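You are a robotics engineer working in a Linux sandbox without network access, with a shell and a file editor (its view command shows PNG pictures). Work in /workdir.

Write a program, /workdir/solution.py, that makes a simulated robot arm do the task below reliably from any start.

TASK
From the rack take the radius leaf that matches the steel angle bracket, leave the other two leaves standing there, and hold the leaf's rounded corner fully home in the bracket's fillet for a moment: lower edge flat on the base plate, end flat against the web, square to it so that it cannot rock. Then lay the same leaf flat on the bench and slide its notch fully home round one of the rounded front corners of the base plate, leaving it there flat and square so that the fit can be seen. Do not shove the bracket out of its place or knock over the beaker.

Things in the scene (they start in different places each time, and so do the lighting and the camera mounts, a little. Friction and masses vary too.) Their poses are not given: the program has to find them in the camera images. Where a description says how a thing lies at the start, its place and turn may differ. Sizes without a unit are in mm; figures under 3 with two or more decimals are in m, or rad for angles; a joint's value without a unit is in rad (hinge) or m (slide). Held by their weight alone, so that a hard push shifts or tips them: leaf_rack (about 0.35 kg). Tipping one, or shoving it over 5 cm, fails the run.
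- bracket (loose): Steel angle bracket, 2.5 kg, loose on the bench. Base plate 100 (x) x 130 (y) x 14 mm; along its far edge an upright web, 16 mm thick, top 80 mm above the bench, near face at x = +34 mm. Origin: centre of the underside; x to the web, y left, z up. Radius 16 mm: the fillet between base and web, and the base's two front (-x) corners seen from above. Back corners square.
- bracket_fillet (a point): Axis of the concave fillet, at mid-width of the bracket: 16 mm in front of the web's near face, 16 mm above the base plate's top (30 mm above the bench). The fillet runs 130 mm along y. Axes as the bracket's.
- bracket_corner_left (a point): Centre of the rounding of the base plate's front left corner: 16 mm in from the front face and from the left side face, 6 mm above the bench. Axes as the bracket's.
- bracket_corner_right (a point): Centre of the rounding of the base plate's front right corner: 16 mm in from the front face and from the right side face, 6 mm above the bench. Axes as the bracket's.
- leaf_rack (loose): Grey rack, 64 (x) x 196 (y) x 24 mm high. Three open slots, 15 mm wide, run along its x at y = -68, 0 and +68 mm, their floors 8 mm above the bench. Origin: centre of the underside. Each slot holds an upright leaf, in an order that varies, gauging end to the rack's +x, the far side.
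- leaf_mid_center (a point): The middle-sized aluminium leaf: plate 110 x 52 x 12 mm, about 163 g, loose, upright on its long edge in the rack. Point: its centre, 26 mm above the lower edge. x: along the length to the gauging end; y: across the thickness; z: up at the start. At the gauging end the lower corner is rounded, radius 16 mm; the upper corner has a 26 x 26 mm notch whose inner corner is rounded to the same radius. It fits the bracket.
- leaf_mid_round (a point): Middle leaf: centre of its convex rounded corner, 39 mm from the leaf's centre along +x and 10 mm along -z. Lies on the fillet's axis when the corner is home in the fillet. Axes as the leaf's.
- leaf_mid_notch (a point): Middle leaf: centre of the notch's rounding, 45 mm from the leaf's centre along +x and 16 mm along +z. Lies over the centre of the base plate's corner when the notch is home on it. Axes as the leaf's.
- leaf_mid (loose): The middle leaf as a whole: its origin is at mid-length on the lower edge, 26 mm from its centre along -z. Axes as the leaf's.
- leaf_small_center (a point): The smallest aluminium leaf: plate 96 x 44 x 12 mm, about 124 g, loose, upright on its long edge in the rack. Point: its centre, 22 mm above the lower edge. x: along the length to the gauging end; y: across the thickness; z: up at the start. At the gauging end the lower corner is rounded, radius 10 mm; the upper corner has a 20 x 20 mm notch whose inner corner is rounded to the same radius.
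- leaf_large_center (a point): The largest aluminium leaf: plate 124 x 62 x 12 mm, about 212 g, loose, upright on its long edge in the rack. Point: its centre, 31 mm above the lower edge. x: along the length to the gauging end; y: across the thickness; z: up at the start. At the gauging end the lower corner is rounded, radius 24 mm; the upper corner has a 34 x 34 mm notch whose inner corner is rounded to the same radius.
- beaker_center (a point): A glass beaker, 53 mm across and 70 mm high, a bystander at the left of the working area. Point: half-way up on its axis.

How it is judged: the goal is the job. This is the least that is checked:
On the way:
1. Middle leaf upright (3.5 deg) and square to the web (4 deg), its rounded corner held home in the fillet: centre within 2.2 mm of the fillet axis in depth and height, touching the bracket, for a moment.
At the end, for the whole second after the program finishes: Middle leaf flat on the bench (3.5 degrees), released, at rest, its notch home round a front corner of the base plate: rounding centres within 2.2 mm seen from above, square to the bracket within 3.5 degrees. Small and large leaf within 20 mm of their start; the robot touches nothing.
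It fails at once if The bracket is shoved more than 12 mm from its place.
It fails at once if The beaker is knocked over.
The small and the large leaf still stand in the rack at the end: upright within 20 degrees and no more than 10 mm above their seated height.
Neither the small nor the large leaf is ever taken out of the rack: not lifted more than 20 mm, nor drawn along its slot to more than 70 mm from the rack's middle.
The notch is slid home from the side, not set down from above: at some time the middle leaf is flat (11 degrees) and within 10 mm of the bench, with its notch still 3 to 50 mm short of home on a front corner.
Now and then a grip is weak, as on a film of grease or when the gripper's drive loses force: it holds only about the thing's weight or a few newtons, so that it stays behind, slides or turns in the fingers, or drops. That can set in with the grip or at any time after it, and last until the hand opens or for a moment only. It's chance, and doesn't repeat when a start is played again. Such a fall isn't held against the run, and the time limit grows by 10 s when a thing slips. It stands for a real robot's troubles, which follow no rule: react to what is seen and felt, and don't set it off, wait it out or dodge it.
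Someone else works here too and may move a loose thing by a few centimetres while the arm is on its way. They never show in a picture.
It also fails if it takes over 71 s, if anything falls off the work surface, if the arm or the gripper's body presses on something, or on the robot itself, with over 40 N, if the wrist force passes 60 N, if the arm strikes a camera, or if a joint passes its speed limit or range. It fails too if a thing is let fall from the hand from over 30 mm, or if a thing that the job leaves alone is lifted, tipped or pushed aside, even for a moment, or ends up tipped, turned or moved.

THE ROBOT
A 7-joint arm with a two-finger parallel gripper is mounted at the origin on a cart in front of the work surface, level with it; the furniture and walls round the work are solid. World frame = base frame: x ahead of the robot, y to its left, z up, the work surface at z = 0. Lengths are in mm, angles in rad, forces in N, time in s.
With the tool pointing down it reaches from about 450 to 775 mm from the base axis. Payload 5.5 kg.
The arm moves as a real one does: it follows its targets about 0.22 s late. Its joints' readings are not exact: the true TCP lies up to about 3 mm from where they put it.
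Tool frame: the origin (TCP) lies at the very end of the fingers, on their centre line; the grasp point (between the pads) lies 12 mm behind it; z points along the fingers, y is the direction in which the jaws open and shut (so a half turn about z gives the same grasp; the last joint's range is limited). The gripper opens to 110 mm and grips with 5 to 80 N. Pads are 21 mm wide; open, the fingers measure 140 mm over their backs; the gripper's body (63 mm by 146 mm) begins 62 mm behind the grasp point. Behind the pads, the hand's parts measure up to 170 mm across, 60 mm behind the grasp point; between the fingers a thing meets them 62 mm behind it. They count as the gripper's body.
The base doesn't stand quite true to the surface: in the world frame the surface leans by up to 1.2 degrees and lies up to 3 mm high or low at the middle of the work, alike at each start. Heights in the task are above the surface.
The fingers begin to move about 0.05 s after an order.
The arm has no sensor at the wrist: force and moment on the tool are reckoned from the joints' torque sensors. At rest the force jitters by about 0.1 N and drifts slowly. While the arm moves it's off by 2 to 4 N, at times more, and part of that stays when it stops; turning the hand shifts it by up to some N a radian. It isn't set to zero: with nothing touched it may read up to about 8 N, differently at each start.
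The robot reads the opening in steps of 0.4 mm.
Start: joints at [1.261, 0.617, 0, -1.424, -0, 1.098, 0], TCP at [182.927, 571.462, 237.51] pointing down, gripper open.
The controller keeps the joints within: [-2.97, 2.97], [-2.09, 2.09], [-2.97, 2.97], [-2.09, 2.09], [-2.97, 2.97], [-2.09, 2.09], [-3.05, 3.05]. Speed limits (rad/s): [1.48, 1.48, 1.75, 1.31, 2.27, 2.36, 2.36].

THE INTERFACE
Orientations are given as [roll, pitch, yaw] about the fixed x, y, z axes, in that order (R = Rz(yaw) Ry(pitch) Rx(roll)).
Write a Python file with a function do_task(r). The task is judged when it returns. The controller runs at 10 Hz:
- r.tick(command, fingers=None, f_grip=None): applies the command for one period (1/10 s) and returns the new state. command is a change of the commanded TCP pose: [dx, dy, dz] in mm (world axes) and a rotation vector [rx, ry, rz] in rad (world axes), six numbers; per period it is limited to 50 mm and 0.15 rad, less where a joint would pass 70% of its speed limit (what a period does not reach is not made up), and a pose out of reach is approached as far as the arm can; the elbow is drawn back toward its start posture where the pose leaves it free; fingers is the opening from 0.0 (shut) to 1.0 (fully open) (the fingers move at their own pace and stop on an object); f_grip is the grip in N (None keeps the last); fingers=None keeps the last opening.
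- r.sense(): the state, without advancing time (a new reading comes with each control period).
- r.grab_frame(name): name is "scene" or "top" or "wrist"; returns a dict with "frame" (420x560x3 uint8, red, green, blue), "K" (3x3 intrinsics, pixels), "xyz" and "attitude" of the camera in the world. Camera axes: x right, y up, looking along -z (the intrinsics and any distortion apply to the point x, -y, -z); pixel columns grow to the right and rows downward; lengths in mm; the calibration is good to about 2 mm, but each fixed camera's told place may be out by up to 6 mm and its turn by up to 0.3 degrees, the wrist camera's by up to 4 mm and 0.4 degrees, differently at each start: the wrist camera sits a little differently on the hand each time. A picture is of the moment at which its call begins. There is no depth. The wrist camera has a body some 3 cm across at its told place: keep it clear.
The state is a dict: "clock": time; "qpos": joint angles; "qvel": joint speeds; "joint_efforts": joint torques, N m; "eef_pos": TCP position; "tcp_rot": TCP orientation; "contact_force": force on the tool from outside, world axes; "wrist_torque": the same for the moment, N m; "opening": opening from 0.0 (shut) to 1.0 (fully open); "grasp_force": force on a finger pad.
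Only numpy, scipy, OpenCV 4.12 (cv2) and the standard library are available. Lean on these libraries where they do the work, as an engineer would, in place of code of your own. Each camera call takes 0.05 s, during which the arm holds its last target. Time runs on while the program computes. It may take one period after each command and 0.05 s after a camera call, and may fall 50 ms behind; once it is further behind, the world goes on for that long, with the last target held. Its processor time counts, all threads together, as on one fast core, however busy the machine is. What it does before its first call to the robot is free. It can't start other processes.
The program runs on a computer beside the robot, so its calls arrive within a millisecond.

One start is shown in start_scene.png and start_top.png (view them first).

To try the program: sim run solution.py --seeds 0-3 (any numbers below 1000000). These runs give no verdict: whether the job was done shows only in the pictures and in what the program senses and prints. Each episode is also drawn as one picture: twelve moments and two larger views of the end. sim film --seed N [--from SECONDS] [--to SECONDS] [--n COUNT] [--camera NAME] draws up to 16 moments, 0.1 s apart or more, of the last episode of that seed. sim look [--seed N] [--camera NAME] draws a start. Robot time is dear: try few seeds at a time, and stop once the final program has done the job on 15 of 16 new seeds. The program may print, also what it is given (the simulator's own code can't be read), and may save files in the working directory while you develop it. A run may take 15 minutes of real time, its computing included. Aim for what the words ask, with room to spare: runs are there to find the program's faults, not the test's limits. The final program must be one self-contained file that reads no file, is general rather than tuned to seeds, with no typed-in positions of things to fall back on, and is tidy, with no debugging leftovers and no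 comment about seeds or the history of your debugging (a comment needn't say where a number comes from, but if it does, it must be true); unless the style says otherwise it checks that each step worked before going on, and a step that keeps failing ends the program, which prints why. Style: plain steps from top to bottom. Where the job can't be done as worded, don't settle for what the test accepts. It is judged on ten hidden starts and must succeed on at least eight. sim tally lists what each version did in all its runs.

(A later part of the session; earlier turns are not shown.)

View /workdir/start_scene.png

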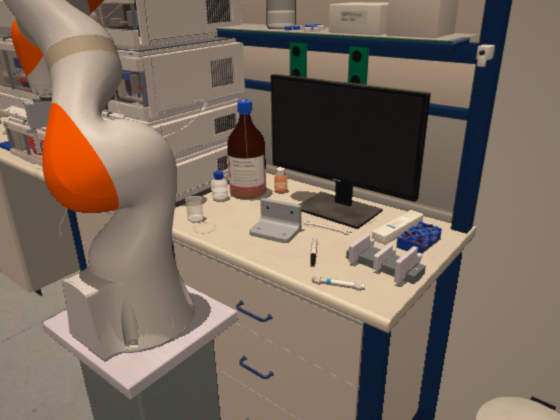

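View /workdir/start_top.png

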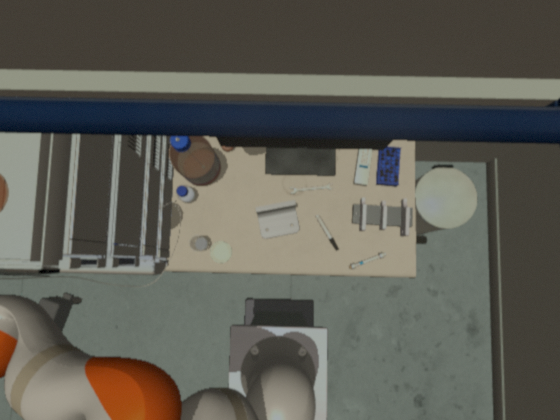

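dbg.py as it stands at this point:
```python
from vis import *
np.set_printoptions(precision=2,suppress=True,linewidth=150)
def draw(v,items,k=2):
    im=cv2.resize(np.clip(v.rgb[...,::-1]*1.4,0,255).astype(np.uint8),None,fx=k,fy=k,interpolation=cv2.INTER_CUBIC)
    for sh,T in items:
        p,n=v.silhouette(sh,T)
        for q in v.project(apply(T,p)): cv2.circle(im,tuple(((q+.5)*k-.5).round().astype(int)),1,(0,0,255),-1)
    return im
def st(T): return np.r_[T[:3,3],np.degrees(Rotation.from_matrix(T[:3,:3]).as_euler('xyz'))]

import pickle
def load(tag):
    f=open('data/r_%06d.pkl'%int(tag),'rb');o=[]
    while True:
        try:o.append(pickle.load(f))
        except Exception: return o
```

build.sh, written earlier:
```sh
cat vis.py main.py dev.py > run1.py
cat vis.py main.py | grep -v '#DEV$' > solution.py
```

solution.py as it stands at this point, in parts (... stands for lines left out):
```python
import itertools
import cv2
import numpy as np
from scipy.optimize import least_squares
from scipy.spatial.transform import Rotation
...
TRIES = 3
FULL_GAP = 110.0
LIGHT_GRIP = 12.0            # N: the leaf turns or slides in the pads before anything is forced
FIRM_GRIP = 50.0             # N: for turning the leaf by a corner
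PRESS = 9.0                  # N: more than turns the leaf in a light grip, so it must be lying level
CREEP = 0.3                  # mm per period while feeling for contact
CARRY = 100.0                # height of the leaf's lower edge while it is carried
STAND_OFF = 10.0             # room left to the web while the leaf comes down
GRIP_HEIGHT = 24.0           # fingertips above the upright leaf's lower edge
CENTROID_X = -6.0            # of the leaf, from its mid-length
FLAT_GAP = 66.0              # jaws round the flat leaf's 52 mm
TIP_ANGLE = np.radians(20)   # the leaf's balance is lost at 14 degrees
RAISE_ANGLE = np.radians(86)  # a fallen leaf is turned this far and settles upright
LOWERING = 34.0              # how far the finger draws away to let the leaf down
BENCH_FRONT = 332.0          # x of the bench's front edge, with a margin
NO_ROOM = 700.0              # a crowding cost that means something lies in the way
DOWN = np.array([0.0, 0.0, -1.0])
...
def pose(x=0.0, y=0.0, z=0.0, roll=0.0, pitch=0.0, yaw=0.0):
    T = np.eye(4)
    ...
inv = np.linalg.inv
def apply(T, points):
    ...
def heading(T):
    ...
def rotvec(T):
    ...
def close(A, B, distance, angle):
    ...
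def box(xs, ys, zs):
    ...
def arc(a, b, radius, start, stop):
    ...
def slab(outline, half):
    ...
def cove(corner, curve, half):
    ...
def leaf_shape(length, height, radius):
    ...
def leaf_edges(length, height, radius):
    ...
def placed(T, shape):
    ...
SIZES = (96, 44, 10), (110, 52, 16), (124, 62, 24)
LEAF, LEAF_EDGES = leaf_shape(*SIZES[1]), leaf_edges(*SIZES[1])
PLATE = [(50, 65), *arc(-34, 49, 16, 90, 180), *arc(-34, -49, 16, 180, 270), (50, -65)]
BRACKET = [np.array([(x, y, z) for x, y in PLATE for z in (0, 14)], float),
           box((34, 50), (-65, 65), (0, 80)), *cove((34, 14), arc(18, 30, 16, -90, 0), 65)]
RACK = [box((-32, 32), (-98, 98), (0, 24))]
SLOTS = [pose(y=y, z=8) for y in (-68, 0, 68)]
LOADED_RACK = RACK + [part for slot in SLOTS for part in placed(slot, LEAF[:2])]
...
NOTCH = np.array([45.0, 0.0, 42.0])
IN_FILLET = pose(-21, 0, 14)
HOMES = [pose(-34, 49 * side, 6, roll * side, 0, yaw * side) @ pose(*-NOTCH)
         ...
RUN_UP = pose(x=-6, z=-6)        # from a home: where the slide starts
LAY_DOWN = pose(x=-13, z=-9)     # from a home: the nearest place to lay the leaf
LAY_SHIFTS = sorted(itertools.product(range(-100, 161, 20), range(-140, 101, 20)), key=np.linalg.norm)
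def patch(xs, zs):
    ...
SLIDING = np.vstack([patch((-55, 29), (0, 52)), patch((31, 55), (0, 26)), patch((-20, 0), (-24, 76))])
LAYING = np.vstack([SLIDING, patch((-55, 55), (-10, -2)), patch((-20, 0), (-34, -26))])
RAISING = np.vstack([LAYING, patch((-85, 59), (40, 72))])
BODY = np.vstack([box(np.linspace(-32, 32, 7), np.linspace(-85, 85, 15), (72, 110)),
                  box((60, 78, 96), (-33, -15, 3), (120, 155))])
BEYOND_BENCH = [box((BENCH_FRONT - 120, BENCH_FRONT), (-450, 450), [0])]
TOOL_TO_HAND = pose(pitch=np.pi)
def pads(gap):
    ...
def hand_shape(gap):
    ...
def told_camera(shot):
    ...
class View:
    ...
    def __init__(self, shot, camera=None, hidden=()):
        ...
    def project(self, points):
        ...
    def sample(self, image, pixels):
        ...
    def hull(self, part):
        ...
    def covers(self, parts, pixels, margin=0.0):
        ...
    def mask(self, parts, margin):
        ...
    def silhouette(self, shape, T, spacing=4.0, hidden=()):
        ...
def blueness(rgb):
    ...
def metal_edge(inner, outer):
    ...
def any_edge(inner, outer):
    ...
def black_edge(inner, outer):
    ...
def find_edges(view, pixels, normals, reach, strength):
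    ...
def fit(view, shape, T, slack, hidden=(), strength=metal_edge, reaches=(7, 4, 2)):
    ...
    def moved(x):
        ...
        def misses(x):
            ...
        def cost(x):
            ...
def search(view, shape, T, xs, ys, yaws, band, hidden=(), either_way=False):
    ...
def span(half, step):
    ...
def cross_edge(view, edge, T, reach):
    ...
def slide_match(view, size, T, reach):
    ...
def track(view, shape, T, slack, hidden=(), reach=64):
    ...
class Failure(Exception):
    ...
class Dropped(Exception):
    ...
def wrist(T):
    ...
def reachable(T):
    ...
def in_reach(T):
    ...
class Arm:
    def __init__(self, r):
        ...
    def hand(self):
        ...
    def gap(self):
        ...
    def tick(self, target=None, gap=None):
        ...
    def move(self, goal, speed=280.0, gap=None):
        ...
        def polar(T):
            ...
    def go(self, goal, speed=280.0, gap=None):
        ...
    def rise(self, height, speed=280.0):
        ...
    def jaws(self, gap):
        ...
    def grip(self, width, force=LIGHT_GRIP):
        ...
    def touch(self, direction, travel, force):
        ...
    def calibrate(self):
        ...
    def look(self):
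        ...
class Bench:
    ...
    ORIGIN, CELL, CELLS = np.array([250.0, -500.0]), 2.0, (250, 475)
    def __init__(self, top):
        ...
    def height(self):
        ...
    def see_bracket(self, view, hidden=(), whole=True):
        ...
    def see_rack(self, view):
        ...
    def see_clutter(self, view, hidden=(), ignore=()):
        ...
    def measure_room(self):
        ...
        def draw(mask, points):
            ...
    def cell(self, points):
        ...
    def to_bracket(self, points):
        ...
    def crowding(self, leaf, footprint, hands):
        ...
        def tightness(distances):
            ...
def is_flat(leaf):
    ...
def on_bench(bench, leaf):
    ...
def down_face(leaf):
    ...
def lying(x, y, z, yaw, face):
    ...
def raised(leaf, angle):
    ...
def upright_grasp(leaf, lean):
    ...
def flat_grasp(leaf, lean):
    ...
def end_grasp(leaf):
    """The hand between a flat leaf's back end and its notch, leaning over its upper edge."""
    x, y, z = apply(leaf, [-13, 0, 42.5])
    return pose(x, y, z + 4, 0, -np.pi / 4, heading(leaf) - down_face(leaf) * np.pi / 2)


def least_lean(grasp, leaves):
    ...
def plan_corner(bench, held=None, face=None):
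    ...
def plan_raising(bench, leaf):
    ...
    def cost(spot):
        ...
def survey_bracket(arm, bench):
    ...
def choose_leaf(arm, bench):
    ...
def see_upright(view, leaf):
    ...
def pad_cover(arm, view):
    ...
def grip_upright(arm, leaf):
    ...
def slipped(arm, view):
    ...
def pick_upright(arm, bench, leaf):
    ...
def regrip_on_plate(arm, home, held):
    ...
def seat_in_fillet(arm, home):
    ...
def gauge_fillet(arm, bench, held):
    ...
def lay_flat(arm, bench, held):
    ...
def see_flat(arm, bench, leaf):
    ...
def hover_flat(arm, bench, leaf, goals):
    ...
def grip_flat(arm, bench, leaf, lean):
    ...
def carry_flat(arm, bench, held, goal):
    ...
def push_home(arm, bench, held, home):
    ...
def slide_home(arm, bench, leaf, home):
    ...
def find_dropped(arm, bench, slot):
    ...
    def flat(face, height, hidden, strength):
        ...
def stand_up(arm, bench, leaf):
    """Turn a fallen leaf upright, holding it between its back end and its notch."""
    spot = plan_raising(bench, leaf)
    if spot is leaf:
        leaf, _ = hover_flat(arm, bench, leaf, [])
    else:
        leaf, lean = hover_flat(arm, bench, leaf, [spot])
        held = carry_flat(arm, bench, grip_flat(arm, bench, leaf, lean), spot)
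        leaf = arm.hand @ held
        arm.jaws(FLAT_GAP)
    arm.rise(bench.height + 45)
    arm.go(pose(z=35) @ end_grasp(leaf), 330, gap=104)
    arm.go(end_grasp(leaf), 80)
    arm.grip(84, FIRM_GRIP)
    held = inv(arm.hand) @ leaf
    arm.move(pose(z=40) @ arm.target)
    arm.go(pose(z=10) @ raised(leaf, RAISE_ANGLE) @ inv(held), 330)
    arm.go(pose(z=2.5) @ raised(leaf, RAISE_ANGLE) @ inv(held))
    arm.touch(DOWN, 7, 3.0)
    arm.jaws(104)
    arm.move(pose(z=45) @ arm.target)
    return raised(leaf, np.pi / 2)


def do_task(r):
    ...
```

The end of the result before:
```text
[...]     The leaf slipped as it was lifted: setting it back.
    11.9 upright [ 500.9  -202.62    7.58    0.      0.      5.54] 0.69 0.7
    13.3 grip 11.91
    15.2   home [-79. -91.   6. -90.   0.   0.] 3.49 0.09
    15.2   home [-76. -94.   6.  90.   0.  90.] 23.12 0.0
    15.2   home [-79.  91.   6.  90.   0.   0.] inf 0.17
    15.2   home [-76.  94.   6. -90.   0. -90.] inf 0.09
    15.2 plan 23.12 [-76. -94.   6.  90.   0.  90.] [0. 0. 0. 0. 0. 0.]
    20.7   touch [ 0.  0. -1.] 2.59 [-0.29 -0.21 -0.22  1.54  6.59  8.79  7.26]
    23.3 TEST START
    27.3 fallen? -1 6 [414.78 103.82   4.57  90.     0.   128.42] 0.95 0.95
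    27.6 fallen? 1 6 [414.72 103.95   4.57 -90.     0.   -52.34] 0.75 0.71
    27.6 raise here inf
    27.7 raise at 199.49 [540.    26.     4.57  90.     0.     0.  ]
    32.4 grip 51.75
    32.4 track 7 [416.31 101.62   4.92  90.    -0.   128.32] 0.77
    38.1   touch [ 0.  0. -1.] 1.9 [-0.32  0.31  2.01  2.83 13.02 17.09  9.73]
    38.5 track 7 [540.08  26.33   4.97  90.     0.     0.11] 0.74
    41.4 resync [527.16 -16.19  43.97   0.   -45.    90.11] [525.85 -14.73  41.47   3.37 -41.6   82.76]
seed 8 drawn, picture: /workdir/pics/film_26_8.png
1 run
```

```bash
cd /workdir; grep cover o.txt | tr '\n' ';'; python3 - <<'E'
from dbg import *
for x in load(17496):
    if x[0]=='t' and 38.5<x[4]['clock']: s=x[4];print(round(s['clock'],2),s['eef_pos'],s['qpos'],round(s['opening']*110,1),s['contact_force'])
E
sim film --seed 8 --from 40 --to 43.1 --n 6
```

View /workdir/pics/film_26_8.png

```text
    9.8 cover -18.2 12.0;    14.2 cover -0.03 12.0;    15.5 cover 0.22 12.0;    18.2 cover 0.0 12.0;    19.7 cover 0.3 12.0;    28.5 cover -0.06 12.0;    9.8 cover 0.04 12.0;    11.1 cover -0.26 12.0;    13.1 cover -0.28 12.0;    14.6 cover -0.29 12.0;    23.4 cover 0.9 12.0;    9.5 cover -16.76 7.67;    14.0 cover 0.02 12.0;    15.2 cover -0.09 12.0;    18.5 cover -0.06 12.0;38.55 [530.05  -0.4    3.37] [ 0.06  0.88 -0.09 -1.72  0.13  0.55 -0.1 ] 59.2 [-2.67  3.87  3.26]
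38.65 [530.04  -0.4    3.38] [ 0.06  0.88 -0.08 -1.72  0.13  0.55 -0.1 ] 65.2 [-2.49  3.92  3.34]
38.75 [530.05  -0.4    3.39] [ 0.06  0.88 -0.08 -1.72  0.12  0.55 -0.1 ] 65.9 [-2.51  3.95  3.28]
38.85 [530.04  -0.4    3.39] [ 0.06  0.88 -0.08 -1.72  0.12  0.55 -0.09] 65.9 [-2.65  3.92  3.35]
38.95 [529.98  -0.39   3.62] [ 0.06  0.88 -0.08 -1.72  0.11  0.55 -0.09] 65.9 [-2.53  3.91  1.91]
39.05 [529.91  -0.37   7.45] [ 0.06  0.87 -0.08 -1.72  0.11  0.55 -0.09] 65.9 [-2.55  4.64  1.76]
39.15 [530.03  -0.38  18.04] [ 0.06  0.85 -0.08 -1.73  0.1   0.57 -0.08] 65.9 [-2.1   5.6   2.54]
39.25 [530.24  -0.29  30.3 ] [ 0.06  0.82 -0.08 -1.73  0.1   0.59 -0.08] 75.2 [-2.22  4.8   2.86]
39.35 [530.39  -0.51  38.01] [ 0.05  0.8  -0.07 -1.74  0.09  0.59 -0.09] 99.4 [-2.01  5.34  2.81]
39.45 [530.21  -1.01  41.25] [ 0.04  0.79 -0.05 -1.76  0.08  0.57 -0.12] 103.5 [-1.2   5.17  2.81]
39.55 [529.94  -1.93  42.25] [ 0.01  0.77 -0.02 -1.79  0.06  0.51 -0.19] 103.9 [-2.57  4.81  1.78]
39.65 [529.51  -3.05  42.29] [-0.04  0.76  0.03 -1.83  0.04  0.45 -0.29] 103.9 [-2.59  3.45  1.52]
39.75 [528.93  -4.17  41.91] [-0.12  0.75  0.09 -1.87  0.02  0.38 -0.4 ] 103.9 [-2.99  3.7   1.65]
39.85 [528.25  -5.2   41.39] [-0.21  0.75  0.17 -1.9  -0.01  0.32 -0.52] 103.9 [-2.4   4.27  1.33]
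39.95 [527.53  -6.05  40.78] [-0.3   0.76  0.26 -1.92 -0.03  0.28 -0.64] 103.9 [-1.8   2.65  1.54]
40.05 [526.77  -6.69  40.03] [-0.41  0.78  0.35 -1.93 -0.06  0.26 -0.75] 103.9 [-1.46  1.88  1.65]
40.15 [526.02  -7.15  39.23] [-0.51  0.81  0.44 -1.93 -0.09  0.26 -0.86] 103.9 [-1.69  1.3   1.56]
40.25 [525.29  -7.4   38.39] [-0.61  0.85  0.53 -1.93 -0.13  0.27 -0.97] 103.9 [-1.74  1.63  1.64]
40.35 [524.82  -7.66  37.81] [-0.71  0.91  0.62 -1.91 -0.16  0.31 -1.09] 103.9 [-1.37  1.31  1.21]
40.45 [524.82  -8.15  37.82] [-0.8   0.97  0.7  -1.87 -0.19  0.38 -1.22] 103.9 [-1.29  1.04  0.18]
40.55 [525.26  -9.1   38.35] [-0.87  1.04  0.77 -1.83 -0.21  0.47 -1.35] 103.9 [-0.61  1.1   0.75]
40.65 [525.86 -10.46  39.08] [-0.92  1.11  0.82 -1.77 -0.22  0.57 -1.47] 103.9 [-0.62 -0.28  0.41]
40.75 [526.25 -12.14  39.83] [-0.95  1.16  0.85 -1.71 -0.22  0.67 -1.58] 103.9 [ 1.41 -0.18 -1.36]
40.85 [526.27 -13.56  40.43] [-0.95  1.2   0.86 -1.66 -0.21  0.75 -1.66] 103.9 [ 1.14 -1.28 -0.64]
40.95 [526.11 -14.33  40.9 ] [-0.95  1.21  0.86 -1.63 -0.19  0.79 -1.71] 103.9 [ 1.76 -1.   -0.67]
41.05 [525.94 -14.64  41.18] [-0.95  1.21  0.86 -1.62 -0.17  0.81 -1.74] 103.9 [ 1.04 -0.11 -0.63]
41.15 [525.87 -14.71  41.36] [-0.94  1.21  0.84 -1.62 -0.15  0.81 -1.76] 103.9 [ 0.87 -0.09 -0.39]
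41.25 [525.84 -14.72  41.43] [-0.93  1.2   0.83 -1.62 -0.13  0.82 -1.78] 103.9 [ 0.48  0.27 -0.61]
41.35 [525.85 -14.73  41.47] [-0.92  1.2   0.82 -1.61 -0.11  0.82 -1.8 ] 103.9 [ 0.72  0.17 -0.86]
41.45 [525.81 -14.73  41.51] [-0.92  1.19  0.8  -1.61 -0.09  0.82 -1.81] 103.9 [ 0.47  0.18 -0.95]
41.55 [525.96 -14.86  41.8 ] [-0.91  1.19  0.8  -1.61 -0.07  0.82 -1.84] 103.9 [ 0.6   0.59 -1.16]
41.65 [526.33 -15.25  42.44] [-0.91  1.19  0.79 -1.6  -0.06  0.84 -1.88] 103.9 [-0.47  0.56 -1.66]
41.75 [526.76 -15.78  43.11] [-0.91  1.2   0.79 -1.58 -0.05  0.86 -1.92] 103.9 [-0.19  0.43 -1.35]
41.85 [526.99 -16.11  43.53] [-0.91  1.2   0.78 -1.57 -0.03  0.88 -1.95] 103.9 [ 0.77  0.57 -1.62]
41.95 [527.09 -16.18  43.8 ] [-0.9   1.2   0.77 -1.57 -0.01  0.89 -1.98] 103.9 [ 0.27  0.28 -1.64]
42.05 [527.14 -16.2   43.92] [-0.9   1.2   0.76 -1.56  0.    0.89 -1.99] 103.9 [ 0.56  0.31 -1.57]
42.15 [527.15 -16.21  43.97] [-0.89  1.19  0.75 -1.56  0.02  0.89 -2.01] 103.9 [ 0.36  0.21 -1.42]
42.25 [527.17 -16.21  43.94] [-0.88  1.19  0.74 -1.56  0.04  0.89 -2.02] 103.9 [ 0.42  0.15 -1.11]
42.35 [527.22 -16.23  43.05] [-0.87  1.18  0.73 -1.56  0.05  0.89 -2.03] 103.9 [-0.07 -0.53 -0.81]
42.45 [527.23 -16.21  40.51] [-0.87  1.18  0.71 -1.56  0.07  0.89 -2.04] 103.9 [ 1.13 -0.51 -0.52]
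42.55 [527.26 -16.22  35.95] [-0.86  1.19  0.7  -1.56  0.08  0.88 -2.06] 103.9 [ 1.73 -1.07 -0.52]
42.65 [527.27 -16.22  30.  ] [-0.85  1.19  0.69 -1.55  0.09  0.88 -2.07] 103.9 [ 1.8  -0.95 -0.51]
42.75 [527.27 -16.21  23.47] [-0.84  1.2   0.67 -1.55  0.1   0.87 -2.09] 103.9 [ 2.03 -0.06 -0.88]
42.85 [527.24 -16.2   17.51] [-0.83  1.21  0.66 -1.54  0.11  0.87 -2.1 ] 103.9 [ 1.07  0.59 -0.63]
42.95 [527.2  -16.2   13.13] [-0.83  1.21  0.65 -1.54  0.12  0.87 -2.11] 103.9 [ 1.89  0.39 -1.95]
43.05 [527.42 -16.1   11.8 ] [-0.82  1.21  0.64 -1.54  0.14  0.87 -2.13] 103.9 [-12.88 -14.81  52.21]
picture: /workdir/pics/part_4_8.png
```

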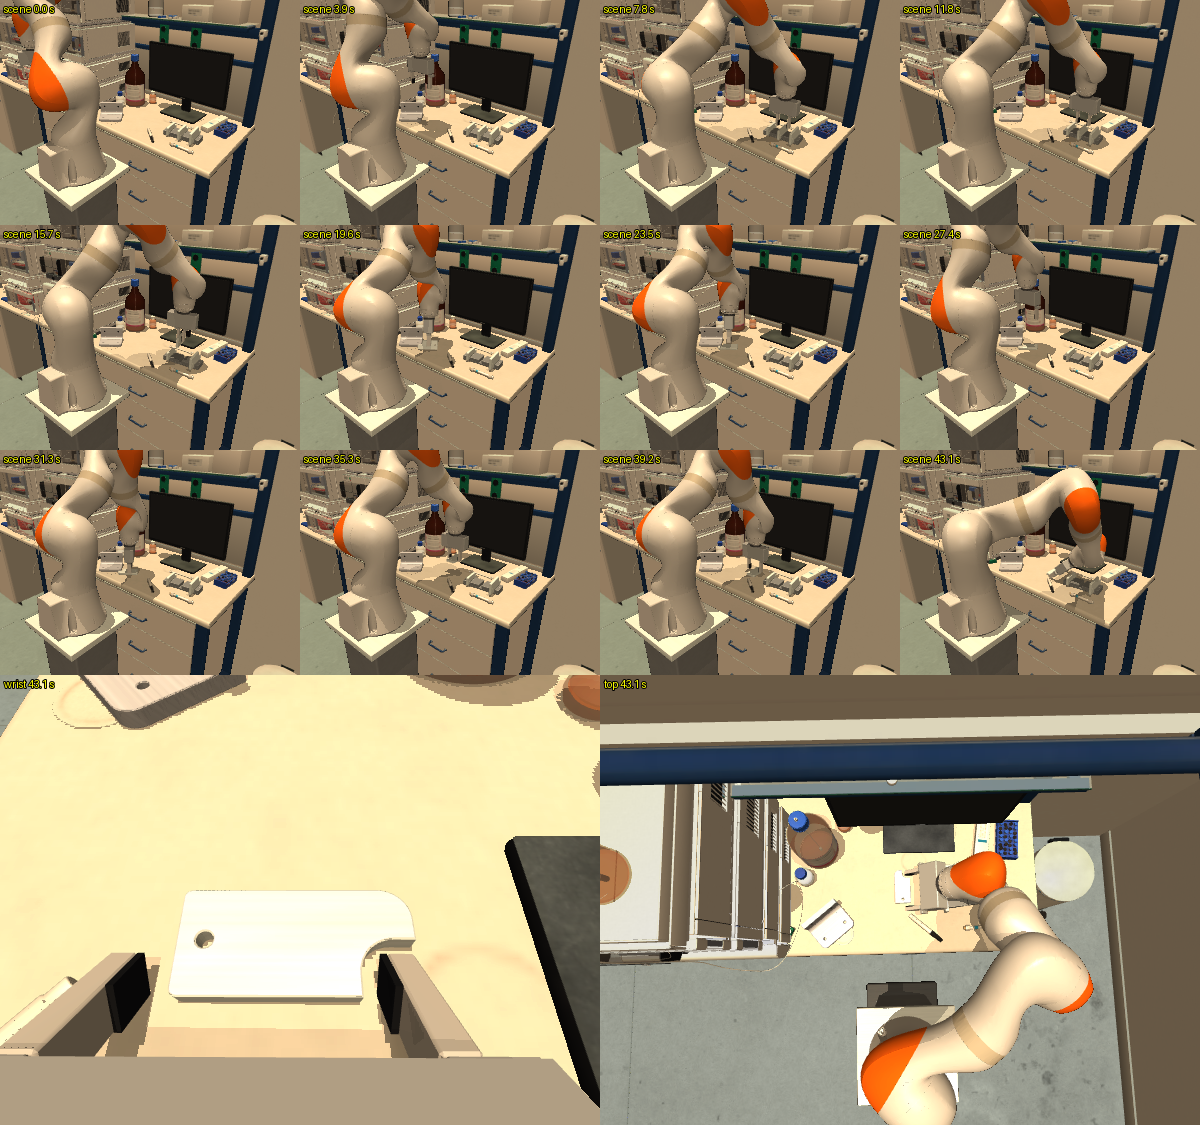

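```bash
cd /workdir; python3 - <<'E'
s=open('main.py').read()
s=s.replace('''    arm.go(end_grasp(leaf), 80)
    arm.grip(84, FIRM_GRIP)
    held = inv(arm.hand) @ leaf
''','''    # The arm reads its height less truly with the hand leaning so far, so feel for the bench.
    arm.go(pose(z=8) @ end_grasp(leaf), 80)
    if not arm.touch(DOWN, 14, 3.0):
        raise Failure("the bench is not felt beside the fallen leaf")
    arm.move(pose(z=1) @ arm.target)
    arm.grip(84, FIRM_GRIP)
    held = inv(end_grasp(leaf)) @ leaf
''').replace("return pose(x, y, z + 4, 0, -np.pi / 4","return pose(x, y, z + 2.5, 0, -np.pi / 4").replace('''    arm.go(pose(z=2.5) @ raised(leaf, RAISE_ANGLE) @ inv(held))
    arm.touch(DOWN, 7, 3.0)''','''    arm.go(pose(z=6) @ raised(leaf, RAISE_ANGLE) @ inv(held))
    arm.touch(DOWN, 13, 3.0)''').replace("arm.go(pose(z=10) @ raised(leaf, RAISE_ANGLE) @ inv(held), 330)","arm.move(pose(z=14) @ raised(leaf, RAISE_ANGLE) @ inv(held), 330)")
open('main.py','w').write(s)
E
sh build.sh; cat run1.py test1.py > run2.py; sim run run2.py --seeds 8 > o.txt;  sim run run1.py --seeds 100-105 >> o.txt; grep -v 'track 7.* \(0.9\|1.0\|0.8\|0.7\)' o.txt | grep -v 'cover -\?0\|rack \[\| cal \| top \| grip \|hold'
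```

```text
seed 8: stopped at 81.00 s: out of time (81.0 s, 1.36 s of it while the program computed)
  peaks (forces smoothed over 0.04 s; joint_speed as a share of its limit): {'wrist_N': 25.08, 'joint_speed': 0.7}
  printed:
    tag 045771
    6.2 sizes [0.25 0.34 0.71 0.51 0.73 0.53 0.89 0.42 0.4 ] [1.76 2.34 1.65]
    7.5 upright [ 501.1 -203.1    7.6    0.     0.     5.7] 0.63 0.73
    10.8   home [-79. -91.   6. -90.   0.   0.] 3.49 0.09
    10.8   home [-76. -94.   6.  90.   0.  90.] 23.12 0.0
    10.8   home [-79.  91.   6.  90.   0.   0.] inf 0.17
    10.8   home [-76.  94.   6. -90.   0. -90.] inf 0.09
    10.8 plan 23.12 [-76. -94.   6.  90.   0.  90.] [0. 0. 0. 0. 0. 0.]
    16.3   touch [ 0.  0. -1.] 2.58 [ 0.16 -0.02  0.53  2.05  7.22  9.07  7.64]
    18.9 TEST START
    22.9 fallen? -1 6 [414.75 103.77   4.64  90.     0.   128.35] 0.95 0.94
    23.2 fallen? 1 6 [414.71 103.92   4.64 -90.     0.   -52.16] 0.75 0.7
    23.2 raise here inf
    23.3 raise at 199.49 [540.    26.     4.64  90.     0.     0.  ]
    33.7   touch [ 0.  0. -1.] 1.85 [ 0.08  0.95  2.84  3.7  13.6  20.93 13.32]
    37.0 resync [527.38 -16.22  42.42  -0.   -45.    90.15] [526.06 -14.77  40.02   3.36 -41.61  82.82]
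    40.1   touch [ 0.  0. -1.] 2.95 [0.33 0.17 0.08 0.28 3.52 7.79 6.12]
    43.1 resync [527.26  31.79  47.91  -0.    41.    90.15] [526.08  28.97  46.11   0.43  36.08  90.21]
    45.6   touch [ 0.  0. -1.] 3.86 [ 0.47  0.67  0.58  0.72  4.23 10.72  9.6 ]
    48.4 upright [541.23  29.68  -1.08   0.     0.     0.67] 0.73 0.51
    57.3   touch [ 0.  0. -1.] 3.97 [-0.12 -0.04 -0.09  0.36  9.14 22.61 18.91]
    59.1   touch [0.78 0.63 0.  ] 3.2 [0.23 0.03 0.23 2.44 4.86 6.45 3.73]
    59.6   touch [ 0.  0. -1.] 0.19 [ 0.   -0.68  1.09 15.86 25.38 21.78]
    59.6 FILLET True -0.35 -2.02
    60.8   home [-79. -91.   6. -90.   0.   0.] 3.49 0.09
    60.8   home [-76. -94.   6.  90.   0.  90.] 13.58 0.0
    60.8   home [-79.  91.   6.  90.   0.   0.] inf 0.17
    60.8   home [-76.  94.   6. -90.   0. -90.] inf 0.0
    60.8 plan 13.58 [-76. -94.   6.  90.   0.  90.] [0. 0. 0. 0. 0. 0.]
    65.9   touch [ 0.  0. -1.] 1.31 [ 0.3  -0.04 -0.06  1.72  8.13 14.85 12.4 ]
    69.7 CORNER -14.2 -12.66 -0.31
    74.3   touch [0.77 0.63 0.  ] 1.39 [0.2  0.06 0.1  0.3  1.79 2.76 1.59]
    75.6   NO touch [-0.63  0.77  0.  ] [ 0.   -0.21  0.52  0.74  0.83  0.48  0.82  0.89  1.43  1.65  1.52  1.64  1.53  1.55]
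    77.0 CORNER 0.12 -1.41 -0.48
seed 8 drawn, picture: /workdir/pics/film_27_8.png
1 run
seed 100: ran (40.24 s, 0.54 s of it while the program computed)
  peaks (forces smoothed over 0.04 s; joint_speed as a share of its limit): {'wrist_N': 20.51, 'joint_speed': 0.54}
  printed:
    tag 002220
    7.0 sizes [0.47 0.79 0.55 0.41 0.5  0.7  0.78 0.46 0.46] [2.28 1.82 1.63]
    8.3 upright [ 426.84 -362.8     6.8     0.      0.      6.12] 0.76 0.71
    18.3   touch [ 0.  0. -1.] 4.74 [ 0.25  0.07  0.08  4.63 13.29 23.38 16.51]
    20.2   touch [ 0.95 -0.32  0.  ] 3.48 [0.5  0.83 0.54 2.2  5.14 7.63 4.69]
    20.7   touch [ 0.  0. -1.] 0.13 [ 0.   -0.98  2.58 11.99 21.22 16.42]
    20.7 FILLET True -0.0 -2.61
    21.9   home [-79. -91.   6. -90.   0.   0.] 0.0 0.0
    21.9   home [-76. -94.   6.  90.   0.  90.] 13.58 0.0
    21.9   home [-79.  91.   6.  90.   0.   0.] 0.0 0.0
    21.9   home [-76.  94.   6. -90.   0. -90.] 18.0 0.0
    21.9 plan 0.0 [-79. -91.   6. -90.   0.   0.] [0. 0. 0. 0. 0. 0.]
    27.0   touch [ 0.  0. -1.] 3.35 [-0.06 -0.21 -0.25  0.79 11.13 20.42 16.66]
    30.8 CORNER -13.34 -13.89 -0.24
    35.5   touch [0.32 0.95 0.  ] 1.89 [-0.07 -0.14 -0.1  -0.16  1.57  3.53  2.47]
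    36.4   touch [ 0.95 -0.32  0.  ] 1.22 [1.11 0.86 0.81 1.06 3.97 6.42 4.09]
    37.8 CORNER -0.28 -0.38 0.09
    Done: the leaf was gauged in the fillet and lies home on a front corner.
seed 101: ran (43.63 s, 0.92 s of it while the program computed)
  peaks (forces smoothed over 0.04 s; joint_speed as a share of its limit): {'wrist_N': 23.38, 'joint_speed': 0.54}
  printed:
    tag 048433
    6.2 sizes [0.65 0.28 0.3  0.27 0.34 0.71 0.31 0.66 0.58] [1.31 1.57 2.02]
    7.7 upright [ 476.66 -147.23    7.17    0.      0.      2.26] 0.71 0.71
    16.4   touch [ 0.  0. -1.] 3.92 [ 1.06  1.21  1.3   1.29 11.81 25.42 19.84]
    18.3   touch [1.   0.01 0.  ] 3.55 [-0.03 -0.33  0.16  1.73  4.25  6.08  3.76]
    18.8   touch [ 0.  0. -1.] 0.19 [ 0.   -0.68  0.08 13.37 25.23 20.08]
    18.8 FILLET True -0.04 -1.87
    20.0   home [-79. -91.   6. -90.   0.   0.] 221.97 0.26
    20.1   home [-76. -94.   6.  90.   0.  90.] 1678.47 -0.26
    20.1   home [-79.  91.   6.  90.   0.   0.] 182.5 0.17
    20.1   home [-76.  94.   6. -90.   0. -90.] 1110.0 0.0
    20.1 plan 381.52 [-79.  91.   6.  90.   0.   0.] [140.   0. -60.   0.   0.   0.]
    24.8   touch [ 0.  0. -1.] 1.31 [ 0.02  0.01 -0.1   0.06  4.29 11.89  5.5 ]
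    28.8 CORNER 92.19 -124.17 15.49
    36.1   touch [ 0.  0. -1.] 4.07 [ 0.64  0.65  0.44  0.51 11.69 22.33 18.66]
    36.5 track 7 [392.94 145.78   6.13  90.     0.   -14.54] 0.6
    37.1 track 7 [394.49 143.52   5.97  90.    -0.   -14.69] 0.64
    38.8   touch [-0.25 -0.97  0.  ] 1.85 [-0.04 -0.22 -0.4  -0.34  3.15  4.92  3.6 ]
    39.8   touch [ 0.97 -0.25  0.  ] 1.61 [-0.24 -0.27 -0.31 -0.54  2.94  4.94  3.02]
    41.2 CORNER -0.51 -0.31 -0.01
    Done: the leaf was gauged in the fillet and lies home on a front corner.
seed 102: ran (38.96 s, 0.66 s of it while the program computed)
  peaks (forces smoothed over 0.04 s; joint_speed as a share of its limit): {'wrist_N': 22.24, 'joint_speed': 0.64}
  printed:
    tag 002617
    6.2 sizes [0.29 0.31 0.73 0.75 0.31 0.27 0.37 0.74 0.57] [1.63 1.41 2.22]
    7.6 upright [ 453.71 -108.19    6.9     0.      0.      3.47] 0.77 0.7
    15.9   touch [ 0.  0. -1.] 3.85 [-0.15  0.03  0.04  0.21 15.59 23.01 16.32]
    18.1   touch [ 1.   -0.09  0.  ] 4.37 [0.28 0.15 0.19 1.97 4.77 7.6  4.43]
    18.6   touch [ 0.  0. -1.] 0.12 [ 0.   -1.47  2.98 13.29 22.71 17.15]
    18.6 FILLET True 0.88 -1.7
    19.8   home [-79. -91.   6. -90.   0.   0.] 570.0 0.0
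    19.9   home [-76. -94.   6.  90.   0.  90.] 4030.0 0.0
    19.9   home [-79.  91.   6.  90.   0.   0.] 0.0 0.0
    19.9   home [-76.  94.   6. -90.   0. -90.] 2.0 0.0
    19.9 plan 0.0 [-79.  91.   6.  90.   0.   0.] [0. 0. 0. 0. 0. 0.]
    24.7   touch [ 0.  0. -1.] 2.45 [-0.25 -0.39  0.06  0.08 11.88 21.43 16.95]
    28.4 resync [461.75 116.03  44.43   0.     0.    -5.41] [461.56 114.58  42.55   2.72   0.21  -5.38]
    29.2 CORNER -13.58 -19.74 0.08
    34.0   touch [-0.1 -1.   0. ] 2.11 [-0.12 -0.17 -0.27  0.61  3.42  4.03  2.55]
    35.0   touch [ 1.  -0.1  0. ] 1.68 [-0.64 -0.6  -0.78 -0.78  2.01  4.23  2.25]
    36.6 CORNER -0.13 0.07 -0.2
    Done: the leaf was gauged in the fillet and lies home on a front corner.
seed 103: ran (39.16 s, 0.66 s of it while the program computed)
  peaks (forces smoothed over 0.04 s; joint_speed as a share of its limit): {'wrist_N': 20.06, 'joint_speed': 0.64}
  printed:
    tag 029538
    6.6 sizes [0.68 0.28 0.25 0.31 0.37 0.73 0.46 0.76 0.41] [1.47 1.46 2.17]
    8.0 upright [ 447.26 -218.98    7.31    0.      0.      4.39] 0.73 0.6
    16.7   touch [ 0.  0. -1.] 3.97 [ 0.33  0.13  0.42  0.41  9.8  19.81 14.89]
    18.5   touch [1.   0.03 0.  ] 3.34 [-0.22 -0.44 -0.68 -0.57  2.74  4.41  2.29]
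    19.0   touch [ 0.  0. -1.] 0.15 [ 0.   -0.15  1.16 12.12 21.81 16.89]
    19.0 FILLET True -0.19 -1.84
    20.2   home [-79. -91.   6. -90.   0.   0.] 128.0 0.0
    20.2   home [-76. -94.   6.  90.   0.  90.] 2.0 0.0
    20.2   home [-79.  91.   6.  90.   0.   0.] 0.0 0.0
    20.2   home [-76.  94.   6. -90.   0. -90.] 2.0 0.0
    20.2 plan 0.0 [-79.  91.   6.  90.   0.   0.] [0. 0. 0. 0. 0. 0.]
    25.1   touch [ 0.  0. -1.] 2.52 [-0.33 -0.41 -0.36 -0.42  7.66 18.36 15.06]
    28.8 resync [443.62  77.94  44.54   0.     0.     1.7 ] [443.46  76.62  42.88   2.5    0.19   1.72]
    29.6 CORNER -13.98 -20.83 -0.13
    34.4   touch [ 0.03 -1.    0.  ] 1.86 [0.17 0.1  0.11 0.17 2.07 4.23 3.33]
    35.3   touch [1.   0.03 0.  ] 1.32 [ 0.17 -0.04  0.05 -0.05  2.68  5.19  3.14]
    36.8 CORNER -0.57 0.21 0.1
    Done: the leaf was gauged in the fillet and lies home on a front corner.
seed 104: ran (39.64 s, 0.44 s of it while the program computed)
  peaks (forces smoothed over 0.04 s; joint_speed as a share of its limit): {'wrist_N': 23.4, 'joint_speed': 0.48}
  printed:
    tag 004409
    6.3 sizes [0.4  0.74 0.32 0.7  0.3  0.21 0.2  0.47 0.75] [2.19 1.46 1.5 ]
    7.6 upright [ 535.15 -309.46    7.71    0.      0.     -1.86] 0.75 0.5
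    17.4   touch [ 0.  0. -1.] 4.82 [-0.13  0.25  0.04  1.59 15.13 24.48 17.58]
    19.3   touch [ 0.96 -0.27  0.  ] 3.62 [0.73 0.9  0.87 0.99 4.05 6.34 4.47]
    19.8   touch [ 0.  0. -1.] 0.2 [ 0.   -0.76 -0.17 12.28 24.63 19.21]
    19.8 FILLET True 0.12 -2.67
    21.0   home [-79. -91.   6. -90.   0.   0.] 354.98 0.17
    21.0   home [-76. -94.   6.  90.   0.  90.] 1432.98 0.17
    21.0   home [-79.  91.   6.  90.   0.   0.] 0.0 0.0
    21.0   home [-76.  94.   6. -90.   0. -90.] 18.0 0.0
    21.0 plan 18.0 [-76.  94.   6. -90.   0. -90.] [0. 0. 0. 0. 0. 0.]
    26.4   touch [ 0.  0. -1.] 1.94 [-0.59 -0.42 -0.51  1.36  6.49  9.32  7.46]
    30.1 CORNER -12.31 -14.36 -0.38
    34.8   touch [ 0.96 -0.28  0.  ] 1.91 [0.42 0.32 0.78 0.71 2.09 4.17 3.17]
    35.8   touch [-0.28 -0.96  0.  ] 1.65 [0.04 0.02 0.32 0.61 3.32 5.63 4.15]
    37.2 CORNER -0.33 -0.87 -0.47
    Done: the leaf was gauged in the fillet and lies home on a front corner.
seed 105: ran (39.72 s, 0.62 s of it while the program computed)
  peaks (forces smoothed over 0.04 s; joint_speed as a share of its limit): {'wrist_N': 23.46, 'joint_speed': 0.52}
  printed:
    tag 058184
    6.4 sizes [0.74 0.51 0.3  0.37 0.71 0.37 0.33 0.41 0.67] [1.55 2.12 1.52]
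    7.7 upright [ 518.02 -267.58    7.87    0.      0.      5.44] 0.71 0.61
    17.2   touch [ 0.  0. -1.] 4.53 [ 0.85  0.8   1.04  3.96 20.39 26.61 18.97]
    19.2   touch [1.   0.05 0.  ] 3.92 [0.53 0.16 0.27 0.85 3.43 5.35 3.25]
    19.7   touch [ 0.  0. -1.] 0.23 [ 0.   -0.47  0.21 11.55 25.12 20.03]
    19.7 FILLET True 0.35 -2.41
    20.9   home [-79. -91.   6. -90.   0.   0.] 6.98 0.17
    21.0   home [-76. -94.   6.  90.   0.  90.] 1708.0 0.0
    21.0   home [-79.  91.   6.  90.   0.   0.] 4.09 0.09
    21.0   home [-76.  94.   6. -90.   0. -90.] 2.0 0.0
    21.0 plan 2.0 [-76.  94.   6. -90.   0. -90.] [0. 0. 0. 0. 0. 0.]
    26.5   touch [ 0.  0. -1.] 2.53 [ 0.22  0.24  0.    1.88  7.32 12.72 10.4 ]
    30.3 CORNER -12.4 -15.69 -0.57
    35.0   touch [1.   0.06 0.  ] 1.68 [-0.26 -0.12 -0.34  0.46  2.88  5.41  3.11]
    35.9   touch [ 0.06 -1.    0.  ] 1.5 [-0.33 -0.55 -0.17 -0.48  1.65  4.44  3.34]
    37.3 CORNER -0.35 -1.05 -0.68
    Done: the leaf was gauged in the fillet and lies home on a front corner.
seed 100 drawn, picture: /workdir/pics/film_33_100.png
seed 101 drawn, picture: /workdir/pics/film_33_101.png
seed 102 drawn, picture: /workdir/pics/film_33_102.png
seed 103 drawn, picture: /workdir/pics/film_33_103.png
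seed 104 drawn, picture: /workdir/pics/film_33_104.png
seed 105 drawn, picture: /workdir/pics/film_33_105.png
6 run
```

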